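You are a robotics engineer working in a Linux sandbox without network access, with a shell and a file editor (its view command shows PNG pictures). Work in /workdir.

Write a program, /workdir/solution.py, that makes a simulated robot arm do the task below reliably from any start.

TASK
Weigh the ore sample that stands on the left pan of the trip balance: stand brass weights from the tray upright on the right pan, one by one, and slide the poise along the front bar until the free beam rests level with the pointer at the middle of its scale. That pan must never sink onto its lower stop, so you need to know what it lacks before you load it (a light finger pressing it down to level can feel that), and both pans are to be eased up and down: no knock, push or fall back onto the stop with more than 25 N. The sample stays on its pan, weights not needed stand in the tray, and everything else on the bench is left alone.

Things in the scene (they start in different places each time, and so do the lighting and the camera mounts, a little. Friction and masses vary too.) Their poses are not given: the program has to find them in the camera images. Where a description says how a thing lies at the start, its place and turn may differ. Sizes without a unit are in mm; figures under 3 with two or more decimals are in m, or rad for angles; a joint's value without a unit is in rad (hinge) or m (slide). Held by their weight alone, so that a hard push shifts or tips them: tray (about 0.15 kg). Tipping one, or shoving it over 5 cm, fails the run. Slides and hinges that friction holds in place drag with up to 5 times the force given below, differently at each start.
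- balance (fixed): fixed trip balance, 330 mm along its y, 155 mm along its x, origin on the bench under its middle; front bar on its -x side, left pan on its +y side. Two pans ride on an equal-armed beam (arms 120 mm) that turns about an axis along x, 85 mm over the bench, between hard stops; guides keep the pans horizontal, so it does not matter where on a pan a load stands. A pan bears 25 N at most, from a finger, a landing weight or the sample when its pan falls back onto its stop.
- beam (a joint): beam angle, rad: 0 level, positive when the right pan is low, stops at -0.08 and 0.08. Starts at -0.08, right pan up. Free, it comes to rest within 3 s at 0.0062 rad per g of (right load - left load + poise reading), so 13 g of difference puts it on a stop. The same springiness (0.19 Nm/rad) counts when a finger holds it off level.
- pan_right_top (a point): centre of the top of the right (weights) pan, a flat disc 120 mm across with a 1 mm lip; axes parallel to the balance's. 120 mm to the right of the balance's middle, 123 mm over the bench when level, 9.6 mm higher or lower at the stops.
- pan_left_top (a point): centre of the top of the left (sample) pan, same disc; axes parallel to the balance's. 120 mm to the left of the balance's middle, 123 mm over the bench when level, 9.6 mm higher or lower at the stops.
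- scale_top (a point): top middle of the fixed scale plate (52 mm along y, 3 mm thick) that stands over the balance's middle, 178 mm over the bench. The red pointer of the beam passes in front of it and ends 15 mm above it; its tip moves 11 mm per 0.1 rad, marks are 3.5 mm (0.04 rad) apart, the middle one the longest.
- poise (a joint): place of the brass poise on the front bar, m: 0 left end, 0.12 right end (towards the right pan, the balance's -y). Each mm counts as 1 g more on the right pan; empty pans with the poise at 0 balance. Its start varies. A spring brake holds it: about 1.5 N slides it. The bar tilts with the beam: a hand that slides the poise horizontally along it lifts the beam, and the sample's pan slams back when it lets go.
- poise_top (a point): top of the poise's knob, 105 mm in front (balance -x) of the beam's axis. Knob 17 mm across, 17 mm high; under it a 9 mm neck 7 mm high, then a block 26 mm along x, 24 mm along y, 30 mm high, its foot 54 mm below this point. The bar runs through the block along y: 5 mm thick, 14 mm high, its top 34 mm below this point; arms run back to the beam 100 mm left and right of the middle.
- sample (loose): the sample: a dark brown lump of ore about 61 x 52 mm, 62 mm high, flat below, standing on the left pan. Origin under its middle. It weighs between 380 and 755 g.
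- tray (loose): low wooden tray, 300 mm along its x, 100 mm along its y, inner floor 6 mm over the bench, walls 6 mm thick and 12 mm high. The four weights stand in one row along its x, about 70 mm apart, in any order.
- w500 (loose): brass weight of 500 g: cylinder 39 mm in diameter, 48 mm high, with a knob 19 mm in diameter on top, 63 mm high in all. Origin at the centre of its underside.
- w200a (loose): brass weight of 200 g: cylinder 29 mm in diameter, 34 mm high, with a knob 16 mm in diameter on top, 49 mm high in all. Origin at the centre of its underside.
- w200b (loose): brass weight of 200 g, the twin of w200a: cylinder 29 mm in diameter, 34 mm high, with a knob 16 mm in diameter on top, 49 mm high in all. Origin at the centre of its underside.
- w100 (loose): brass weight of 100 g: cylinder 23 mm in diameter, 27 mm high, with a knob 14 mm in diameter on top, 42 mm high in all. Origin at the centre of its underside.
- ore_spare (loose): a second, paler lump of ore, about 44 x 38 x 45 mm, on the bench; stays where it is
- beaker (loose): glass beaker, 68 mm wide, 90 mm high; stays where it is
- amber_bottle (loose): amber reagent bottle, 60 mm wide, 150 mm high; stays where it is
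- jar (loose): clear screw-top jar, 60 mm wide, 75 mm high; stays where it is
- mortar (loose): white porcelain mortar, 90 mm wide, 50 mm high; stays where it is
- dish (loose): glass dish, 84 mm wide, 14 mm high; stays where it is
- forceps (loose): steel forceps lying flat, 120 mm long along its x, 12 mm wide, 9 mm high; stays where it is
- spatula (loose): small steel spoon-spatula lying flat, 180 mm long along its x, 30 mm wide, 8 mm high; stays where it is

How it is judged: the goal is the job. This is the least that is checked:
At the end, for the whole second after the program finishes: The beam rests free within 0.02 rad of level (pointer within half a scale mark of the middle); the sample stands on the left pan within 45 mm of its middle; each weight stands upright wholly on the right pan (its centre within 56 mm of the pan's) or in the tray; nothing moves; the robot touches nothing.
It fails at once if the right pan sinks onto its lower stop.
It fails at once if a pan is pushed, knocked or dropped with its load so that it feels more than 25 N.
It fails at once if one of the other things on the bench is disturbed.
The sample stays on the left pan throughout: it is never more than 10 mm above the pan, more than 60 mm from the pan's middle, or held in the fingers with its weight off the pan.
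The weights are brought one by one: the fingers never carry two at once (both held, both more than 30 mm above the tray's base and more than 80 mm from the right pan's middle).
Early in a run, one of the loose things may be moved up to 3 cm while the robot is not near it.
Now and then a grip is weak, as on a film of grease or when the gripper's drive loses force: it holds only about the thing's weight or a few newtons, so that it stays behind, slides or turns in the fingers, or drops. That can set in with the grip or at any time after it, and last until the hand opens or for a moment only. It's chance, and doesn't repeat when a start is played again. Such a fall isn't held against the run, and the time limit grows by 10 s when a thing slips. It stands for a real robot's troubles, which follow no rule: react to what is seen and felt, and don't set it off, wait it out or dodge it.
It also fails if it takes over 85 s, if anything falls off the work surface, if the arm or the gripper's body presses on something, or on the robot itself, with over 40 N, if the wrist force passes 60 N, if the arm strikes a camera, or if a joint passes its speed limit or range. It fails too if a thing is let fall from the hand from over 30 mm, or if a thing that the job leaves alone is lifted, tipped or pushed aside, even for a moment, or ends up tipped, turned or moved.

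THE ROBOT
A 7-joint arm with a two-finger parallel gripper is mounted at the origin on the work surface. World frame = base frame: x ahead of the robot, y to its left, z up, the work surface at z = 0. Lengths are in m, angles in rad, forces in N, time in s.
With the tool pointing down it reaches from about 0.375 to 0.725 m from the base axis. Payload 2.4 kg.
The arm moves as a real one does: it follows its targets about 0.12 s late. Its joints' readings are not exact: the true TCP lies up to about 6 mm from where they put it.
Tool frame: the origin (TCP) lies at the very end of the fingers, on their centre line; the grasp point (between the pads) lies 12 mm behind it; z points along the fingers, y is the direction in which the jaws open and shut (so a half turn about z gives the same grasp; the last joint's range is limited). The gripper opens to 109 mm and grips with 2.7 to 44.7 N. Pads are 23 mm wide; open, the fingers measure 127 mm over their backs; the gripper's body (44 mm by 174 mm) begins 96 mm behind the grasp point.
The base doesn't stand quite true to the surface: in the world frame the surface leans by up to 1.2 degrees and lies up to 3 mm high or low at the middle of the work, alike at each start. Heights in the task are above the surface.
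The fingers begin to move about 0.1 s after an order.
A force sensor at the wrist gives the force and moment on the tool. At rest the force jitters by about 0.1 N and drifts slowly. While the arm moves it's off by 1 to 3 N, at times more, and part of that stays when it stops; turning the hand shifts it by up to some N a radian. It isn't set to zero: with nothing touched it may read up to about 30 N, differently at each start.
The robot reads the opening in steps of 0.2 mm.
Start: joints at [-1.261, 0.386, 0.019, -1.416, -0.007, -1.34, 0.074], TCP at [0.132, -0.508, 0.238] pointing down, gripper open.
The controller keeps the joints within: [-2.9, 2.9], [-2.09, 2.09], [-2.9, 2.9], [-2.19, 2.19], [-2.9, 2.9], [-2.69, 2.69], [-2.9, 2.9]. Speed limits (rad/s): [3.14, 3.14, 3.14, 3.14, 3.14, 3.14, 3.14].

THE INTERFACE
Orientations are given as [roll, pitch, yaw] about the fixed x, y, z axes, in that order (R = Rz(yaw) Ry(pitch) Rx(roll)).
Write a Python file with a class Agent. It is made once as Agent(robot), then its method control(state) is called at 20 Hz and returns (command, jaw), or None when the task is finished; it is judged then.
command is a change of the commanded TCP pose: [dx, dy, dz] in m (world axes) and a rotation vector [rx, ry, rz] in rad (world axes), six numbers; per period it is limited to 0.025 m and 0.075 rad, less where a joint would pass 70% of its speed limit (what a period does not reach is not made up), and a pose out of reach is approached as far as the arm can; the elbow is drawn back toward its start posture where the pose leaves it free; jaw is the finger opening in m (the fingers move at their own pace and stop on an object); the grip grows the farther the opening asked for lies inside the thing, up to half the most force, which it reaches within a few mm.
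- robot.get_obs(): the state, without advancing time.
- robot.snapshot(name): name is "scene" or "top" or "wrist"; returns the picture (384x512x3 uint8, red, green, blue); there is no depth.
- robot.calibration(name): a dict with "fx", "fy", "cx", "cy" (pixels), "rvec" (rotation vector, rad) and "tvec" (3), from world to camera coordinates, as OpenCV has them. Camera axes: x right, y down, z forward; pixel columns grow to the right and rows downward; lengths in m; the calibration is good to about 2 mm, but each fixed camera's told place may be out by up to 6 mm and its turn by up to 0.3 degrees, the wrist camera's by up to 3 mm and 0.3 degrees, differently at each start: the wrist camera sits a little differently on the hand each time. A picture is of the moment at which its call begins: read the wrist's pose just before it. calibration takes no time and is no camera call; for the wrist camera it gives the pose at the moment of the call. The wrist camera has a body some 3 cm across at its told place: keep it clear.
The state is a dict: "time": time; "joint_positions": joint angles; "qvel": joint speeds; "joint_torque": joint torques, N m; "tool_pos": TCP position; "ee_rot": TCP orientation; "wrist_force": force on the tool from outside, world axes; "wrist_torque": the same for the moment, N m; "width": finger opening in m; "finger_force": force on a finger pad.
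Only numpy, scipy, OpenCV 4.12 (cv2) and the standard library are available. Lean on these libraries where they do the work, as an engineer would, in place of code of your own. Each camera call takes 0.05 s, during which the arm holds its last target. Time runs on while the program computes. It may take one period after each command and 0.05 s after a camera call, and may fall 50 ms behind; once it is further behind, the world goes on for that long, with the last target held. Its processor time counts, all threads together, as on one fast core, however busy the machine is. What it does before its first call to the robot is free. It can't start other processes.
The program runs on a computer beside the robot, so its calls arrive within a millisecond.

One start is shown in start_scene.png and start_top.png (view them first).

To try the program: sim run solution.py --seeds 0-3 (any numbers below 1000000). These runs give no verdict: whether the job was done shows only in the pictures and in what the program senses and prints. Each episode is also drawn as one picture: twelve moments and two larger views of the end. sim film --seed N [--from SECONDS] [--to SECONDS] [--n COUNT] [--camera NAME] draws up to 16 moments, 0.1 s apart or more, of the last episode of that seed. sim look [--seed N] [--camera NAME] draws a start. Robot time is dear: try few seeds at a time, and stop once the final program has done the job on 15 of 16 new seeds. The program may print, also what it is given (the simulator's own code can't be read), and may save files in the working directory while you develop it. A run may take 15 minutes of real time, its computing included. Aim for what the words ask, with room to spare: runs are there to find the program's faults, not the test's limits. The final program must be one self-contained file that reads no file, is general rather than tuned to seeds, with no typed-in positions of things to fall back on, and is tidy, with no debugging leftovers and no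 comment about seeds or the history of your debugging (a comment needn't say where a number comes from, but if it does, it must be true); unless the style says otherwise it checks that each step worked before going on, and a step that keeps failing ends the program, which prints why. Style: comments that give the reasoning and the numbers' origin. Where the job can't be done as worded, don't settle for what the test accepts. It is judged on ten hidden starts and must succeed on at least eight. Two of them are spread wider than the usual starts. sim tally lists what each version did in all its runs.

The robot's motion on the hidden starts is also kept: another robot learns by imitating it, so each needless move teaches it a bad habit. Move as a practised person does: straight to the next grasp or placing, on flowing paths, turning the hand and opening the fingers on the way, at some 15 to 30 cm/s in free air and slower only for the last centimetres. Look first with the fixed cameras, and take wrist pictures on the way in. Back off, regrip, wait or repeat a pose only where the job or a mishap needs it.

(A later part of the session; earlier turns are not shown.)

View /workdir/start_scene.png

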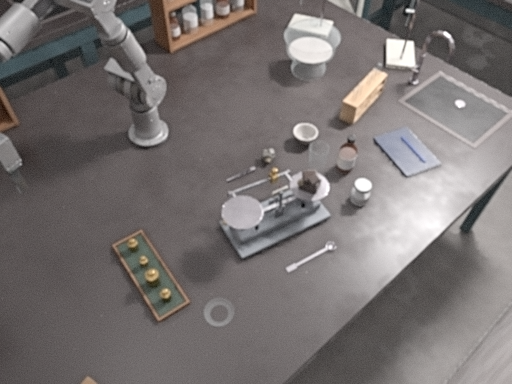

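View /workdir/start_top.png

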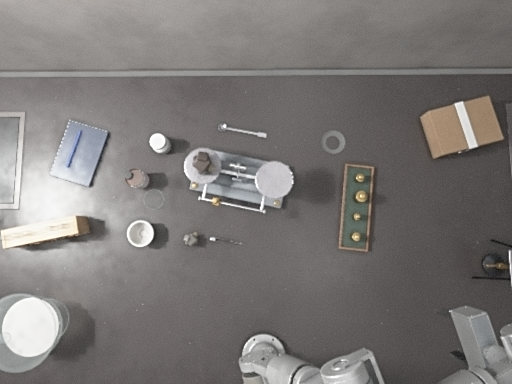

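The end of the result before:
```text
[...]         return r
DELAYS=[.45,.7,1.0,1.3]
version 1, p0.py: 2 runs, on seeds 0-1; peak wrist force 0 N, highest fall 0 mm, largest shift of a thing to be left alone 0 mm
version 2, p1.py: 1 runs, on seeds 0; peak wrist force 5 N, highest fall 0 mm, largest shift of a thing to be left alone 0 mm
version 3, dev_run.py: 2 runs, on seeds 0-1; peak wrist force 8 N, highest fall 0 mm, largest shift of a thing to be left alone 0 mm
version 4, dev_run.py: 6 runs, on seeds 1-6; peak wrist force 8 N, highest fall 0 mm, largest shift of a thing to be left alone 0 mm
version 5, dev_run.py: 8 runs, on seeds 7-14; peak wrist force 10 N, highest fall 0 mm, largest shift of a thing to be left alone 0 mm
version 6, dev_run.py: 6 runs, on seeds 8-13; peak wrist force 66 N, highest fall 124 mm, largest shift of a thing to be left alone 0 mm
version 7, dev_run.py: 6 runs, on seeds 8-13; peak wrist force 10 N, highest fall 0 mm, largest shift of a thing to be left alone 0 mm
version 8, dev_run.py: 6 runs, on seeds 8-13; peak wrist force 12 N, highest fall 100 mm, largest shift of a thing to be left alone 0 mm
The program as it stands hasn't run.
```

```bash
cd /workdir && cat -n solution.py | sed -n '288,352p;885,1001p'
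```

```text
   288	@dataclass
   289	class Balance:
   290	    origin: np.ndarray
   291	    R: np.ndarray
   292	    angle: float = -STOP
   293	    poise: float = 0.0
   294	
   295	    @property
   296	    def yaw(self):
   297	        return np.arctan2(self.R[1, 0], self.R[0, 0])
   298	
   299	    @property
   300	    def beam_R(self):
   301	        return self.R @ rot(X, self.angle)
   302	
   303	    def point(self, x, y, z):
   304	        return self.origin + self.R @ [x, y, z]
   305	
   306	    def pan(self, side=-1):
   307	        """Middle of the right pan's top, or of the left's for side 1."""
   308	        return self.point(0, side * ARM * np.cos(self.angle), PAN_Z + side * ARM * np.sin(self.angle))
   309	
   310	    def poise_centre(self):
   311	        """Where the bar's middle passes through the poise."""
   312	        return self.point(0, 0, AXIS_Z) + self.beam_R @ [BAR_X, POISE_RANGE / 2 - self.poise, 0]
   313	
   314	    def edges(self):
   315	        return np.vstack([moved(BEAM_EDGES, self.beam_R, self.point(0, 0, AXIS_Z)),
   316	                          moved(PAN_EDGES, self.R, self.pan()),
   317	                          moved(PAN_EDGES[::2], self.R, self.pan(1))])
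   318	
   319	
   320	def find_balance(top):
   321	    """Try each pan-sized circle as the right pan, at each yaw that has the bar towards the robot."""
   322	    grey = cv2.cvtColor(top.smooth.astype(np.uint8), cv2.COLOR_RGB2GRAY)
   323	    shape = Balance(np.zeros(3), np.eye(3))
   324	    pan, edges = shape.pan(), shape.edges()[::2]
   325	    radius = LIP_R / top.metres_per_pixel(top.on_plane(top.c, pan))
   326	    discs = cv2.HoughCircles(grey, cv2.HOUGH_GRADIENT, 1, radius, param1=50, param2=8,
   327	                             minRadius=int(radius - 2), maxRadius=int(radius + 2))
   328	    if discs is None:
   329	        raise Failure("no pan is seen in the top picture")
   330	    centres = [top.on_plane(disc[:2], pan) for disc in discs[0, :10]]
   331	    poses = [(R, centre - R @ pan) for R in (rot(Z, yaw) for yaw in span(1.0, 0.04)) for centre in centres]
   332	    R, origin = poses[best_match(top, np.array([moved(edges, *pose) for pose in poses]))]
   333	    return refine(top, Balance(origin, R), FROM_TOP)
   334	
   335	
   336	def find_poise(view, balance):
   337	    """The poise's place on the bar: the middle of the stretch where its model covers the most brass."""
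   338	    R = balance.beam_R
   339	    places = np.arange(-0.02, POISE_RANGE + 0.02, 0.0005)
   340	    points = replace(balance, poise=0).poise_centre() + POISE_POINTS @ R.T - places[:, None, None] * R[:, 1]
   341	    cover = np.clip(yellowness(sample(view.smooth, view.project(points))), 0, 0.15).mean(axis=1)
   342	    cover -= np.median(cover)
   343	    if cover.max() < 0.02:
   344	        raise Failure("the poise is not seen on its bar")
   345	    return np.average(places, weights=np.maximum(cover - 0.7 * cover.max(), 0))
   346	
   347	
   348	def read_pointer(view, balance):
   349	    """The beam's angle, or None. The marks are found in the same picture, so pose errors cancel."""
   350	    cell = 0.0002
   351	    y, z = np.meshgrid(-span(0.030, cell), 0.167 - span(0.019, cell))
   352	    plane = balance.origin + np.stack([np.full_like(y, SCALE_X), y, z], axis=-1) @ balance.R.T
   885	    def make_room(self, load):
   886	        """Slide the poise back beforehand if the load would otherwise weigh the right pan down."""
   887	        if load - self.lack < SAFE_EXCESS:
   888	            return
   889	        yield from self.come_over_poise()
   890	        for _ in range(4):
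   891	            yield from self.slide_poise(self.lack - load - 1)
   892	            yield from self.glide(self.pos + 0.08 * Z, end_speed=NEAR)
   893	            view = self.look()
   894	            self.balance = refine(view, self.balance, FROM_WRIST)
   895	            self.sight_slid_poise(view)
   896	            if load - self.lack < SAFE_EXCESS:
   897	                return
   898	            yield from self.brake()
   899	        raise Failure("the poise does not slide back")
   900	
   901	    def read_beam(self):
   902	        """Go to where the camera sees scale and poise, and read the pointer once it stands still."""
   903	        self.jaw = max(self.jaw, POISE_JAW)
   904	        at_poise = self.pos[2] < self.pan_z - 0.02
   905	        corner = self.rise(self.pan_z + 0.035 if at_poise else self.clear_z)
   906	        yield from self.glide(self.balance.point(BAR_X, 0.005, 0.195), [corner], self.work_turn)
   907	        angles = []
   908	        for _ in range(30):
   909	            yield from self.wait(0.15)
   910	            view = self.look()
   911	            angle = read_pointer(view, self.balance)
   912	            if angle is None:
   913	                continue
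   914	            self.balance = refine(view, replace(self.balance, angle=np.clip(angle, -STOP, STOP)), FROM_WRIST)
   915	            angles.append(angle)
   916	            if len(angles) >= 4 and np.ptp(angles[-4:]) < 0.003:  # a reading scatters by about 0.001
   917	                self.sight_slid_poise(view)
   918	                return np.mean(angles[-2:])
   919	        raise Failure("the pointer cannot be read at rest")
   920	
   921	    def level_beam(self):
   922	        if self.lack > 16:  # the beam is still on its stop, where the pointer tells nothing
   923	            yield from self.come_over_poise()
   924	            yield from self.slide_poise(self.lack)
   925	        for _ in range(6):
   926	            angle = yield from self.read_beam()
   927	            if abs(angle) < LEVEL:
   928	                return angle
   929	            # On the stop at least 13 g lack, so a step of 16 g cannot overshoot.
   930	            self.lack = -angle / RAD_PER_G if angle > 0.006 - STOP else max(self.lack, 16)
   931	            if (POISE_RANGE - self.balance.poise if self.lack > 0 else self.balance.poise) < 0.001:
   932	                raise Failure("the poise is at the end of its bar and the beam is not level")
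   933	            yield from self.slide_poise(self.lack)
   934	        raise Failure("the beam does not come level")
   935	
   936	    # The weights
   937	
   938	    def bring(self, grams, offset):
   939	        """Stand a weight on the right pan, `offset` to the left of its middle."""
   940	        weight = yield from self.come_over_weight(KINDS[grams])
   941	        self.spare.remove(weight)
   942	        spot = self.balance.pan() + offset * self.balance.R[:, 1]
   943	        for _ in range(4):
   944	            take_over = self.carry if weight.heading is None else self.stand_up
   945	            placed = (yield from self.grasp(weight)) and (yield from take_over(weight, spot))
   946	            if not placed:
   947	                print(f"The {grams} g weight is not on the pan at {self.state['time']:.1f} s; looking for it.")
   948	                weight = yield from self.find_again(weight)
   949	                # Dropped upright on the pan, it may stay if it leaves room for the next one.
   950	                stays = apart(weight.base, spot) < 0.010 if offset > 0 else apart(weight.base, self.balance.pan()) < 0.038
   951	                placed = weight.heading is None and stays
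   952	            if placed:
   953	                self.on_pan.append(weight)
   954	                self.lack -= grams
   955	                return
   956	        raise Failure(f"the {grams} g weight keeps slipping")
   957	
   958	    def come_over_weight(self, kind):
   959	        """Fly in over the nearest weight of a kind, and sight it at the start of the descent."""
   960	        for _ in range(3):
   961	            weight = min((w for w in self.spare if w.kind is kind), key=lambda w: apart(w.base, self.balance.pan()))
   962	            self.jaw = 2 * kind.radius + JAW_PLAY
   963	            grip, turn, _ = self.plan_grasp(weight)
   964	            yield from self.glide(grip, [self.rise(self.clear_z), (at_height(grip, self.clear_z), 0.06)], turn,
   965	                                  until=self.within(grip, 0.125))
   966	            seen = self.sight_row(self.look(), weight)
   967	            if seen is kind:
   968	                return weight
   969	            yield from self.brake()
   970	            # Two weights next in size were mixed up in the top picture.
   971	            twins = [w for w in self.spare if w.kind is seen]
   972	            if twins:
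   973	                other = twins[0] if seen.grams > kind.grams else twins[-1]
   974	                weight.kind, other.kind = seen, kind
   975	        raise Failure(f"no {kind.grams} g weight is found in the tray")
   976	
   977	    def sight_row(self, view, wanted):
   978	        """Update the tray, a weight and its neighbours; returns the kind it turns out to be, if seen."""
   979	        old, self.tray = self.tray, refine_tray(view, self.tray)
   980	        for weight in self.spare:
   981	            weight.base = self.tray.origin + self.tray.R @ old.R.T @ (weight.base - old.origin)
   982	        blobs = view.brass_blobs()
   983	        tops = [[view.on_plane(centroid(blob), w.base + w.kind.shoulder * Z) for blob in blobs] for w in self.spare]
   984	        misses = np.array([[min(apart(top, w.base), 0.05) for top in row] for w, row in zip(self.spare, tops)])
   985	        seen = None
   986	        for i, j in zip(*linear_sum_assignment(misses ** 2)):
   987	            weight, top = self.spare[i], tops[i][j]
   988	            if misses[i, j] > 0.045 or apart(weight.base, wanted.base) > 0.11:
   989	                continue
   990	            sighted = Weight(weight.kind, at_height(top, weight.base[2]))
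   991	            if weight is wanted and view.shows(sighted.edges()):
   992	                sighted.kind = kind_of(view, blobs[j], top)
   993	            if fit_standing(view, sighted, 0.012):
   994	                weight.base = sighted.base
   995	                seen = sighted.kind if weight is wanted else seen
   996	        if seen is None and fit_standing(view, wanted, 0.038):  # its blob may have run into a neighbour's
   997	            return wanted.kind
   998	        return seen
   999	
  1000	    def obstacles(self, weight):
  1001	        """What the hand has to miss when it is at this weight, as upright cylinders (middle of top, radius)."""
```

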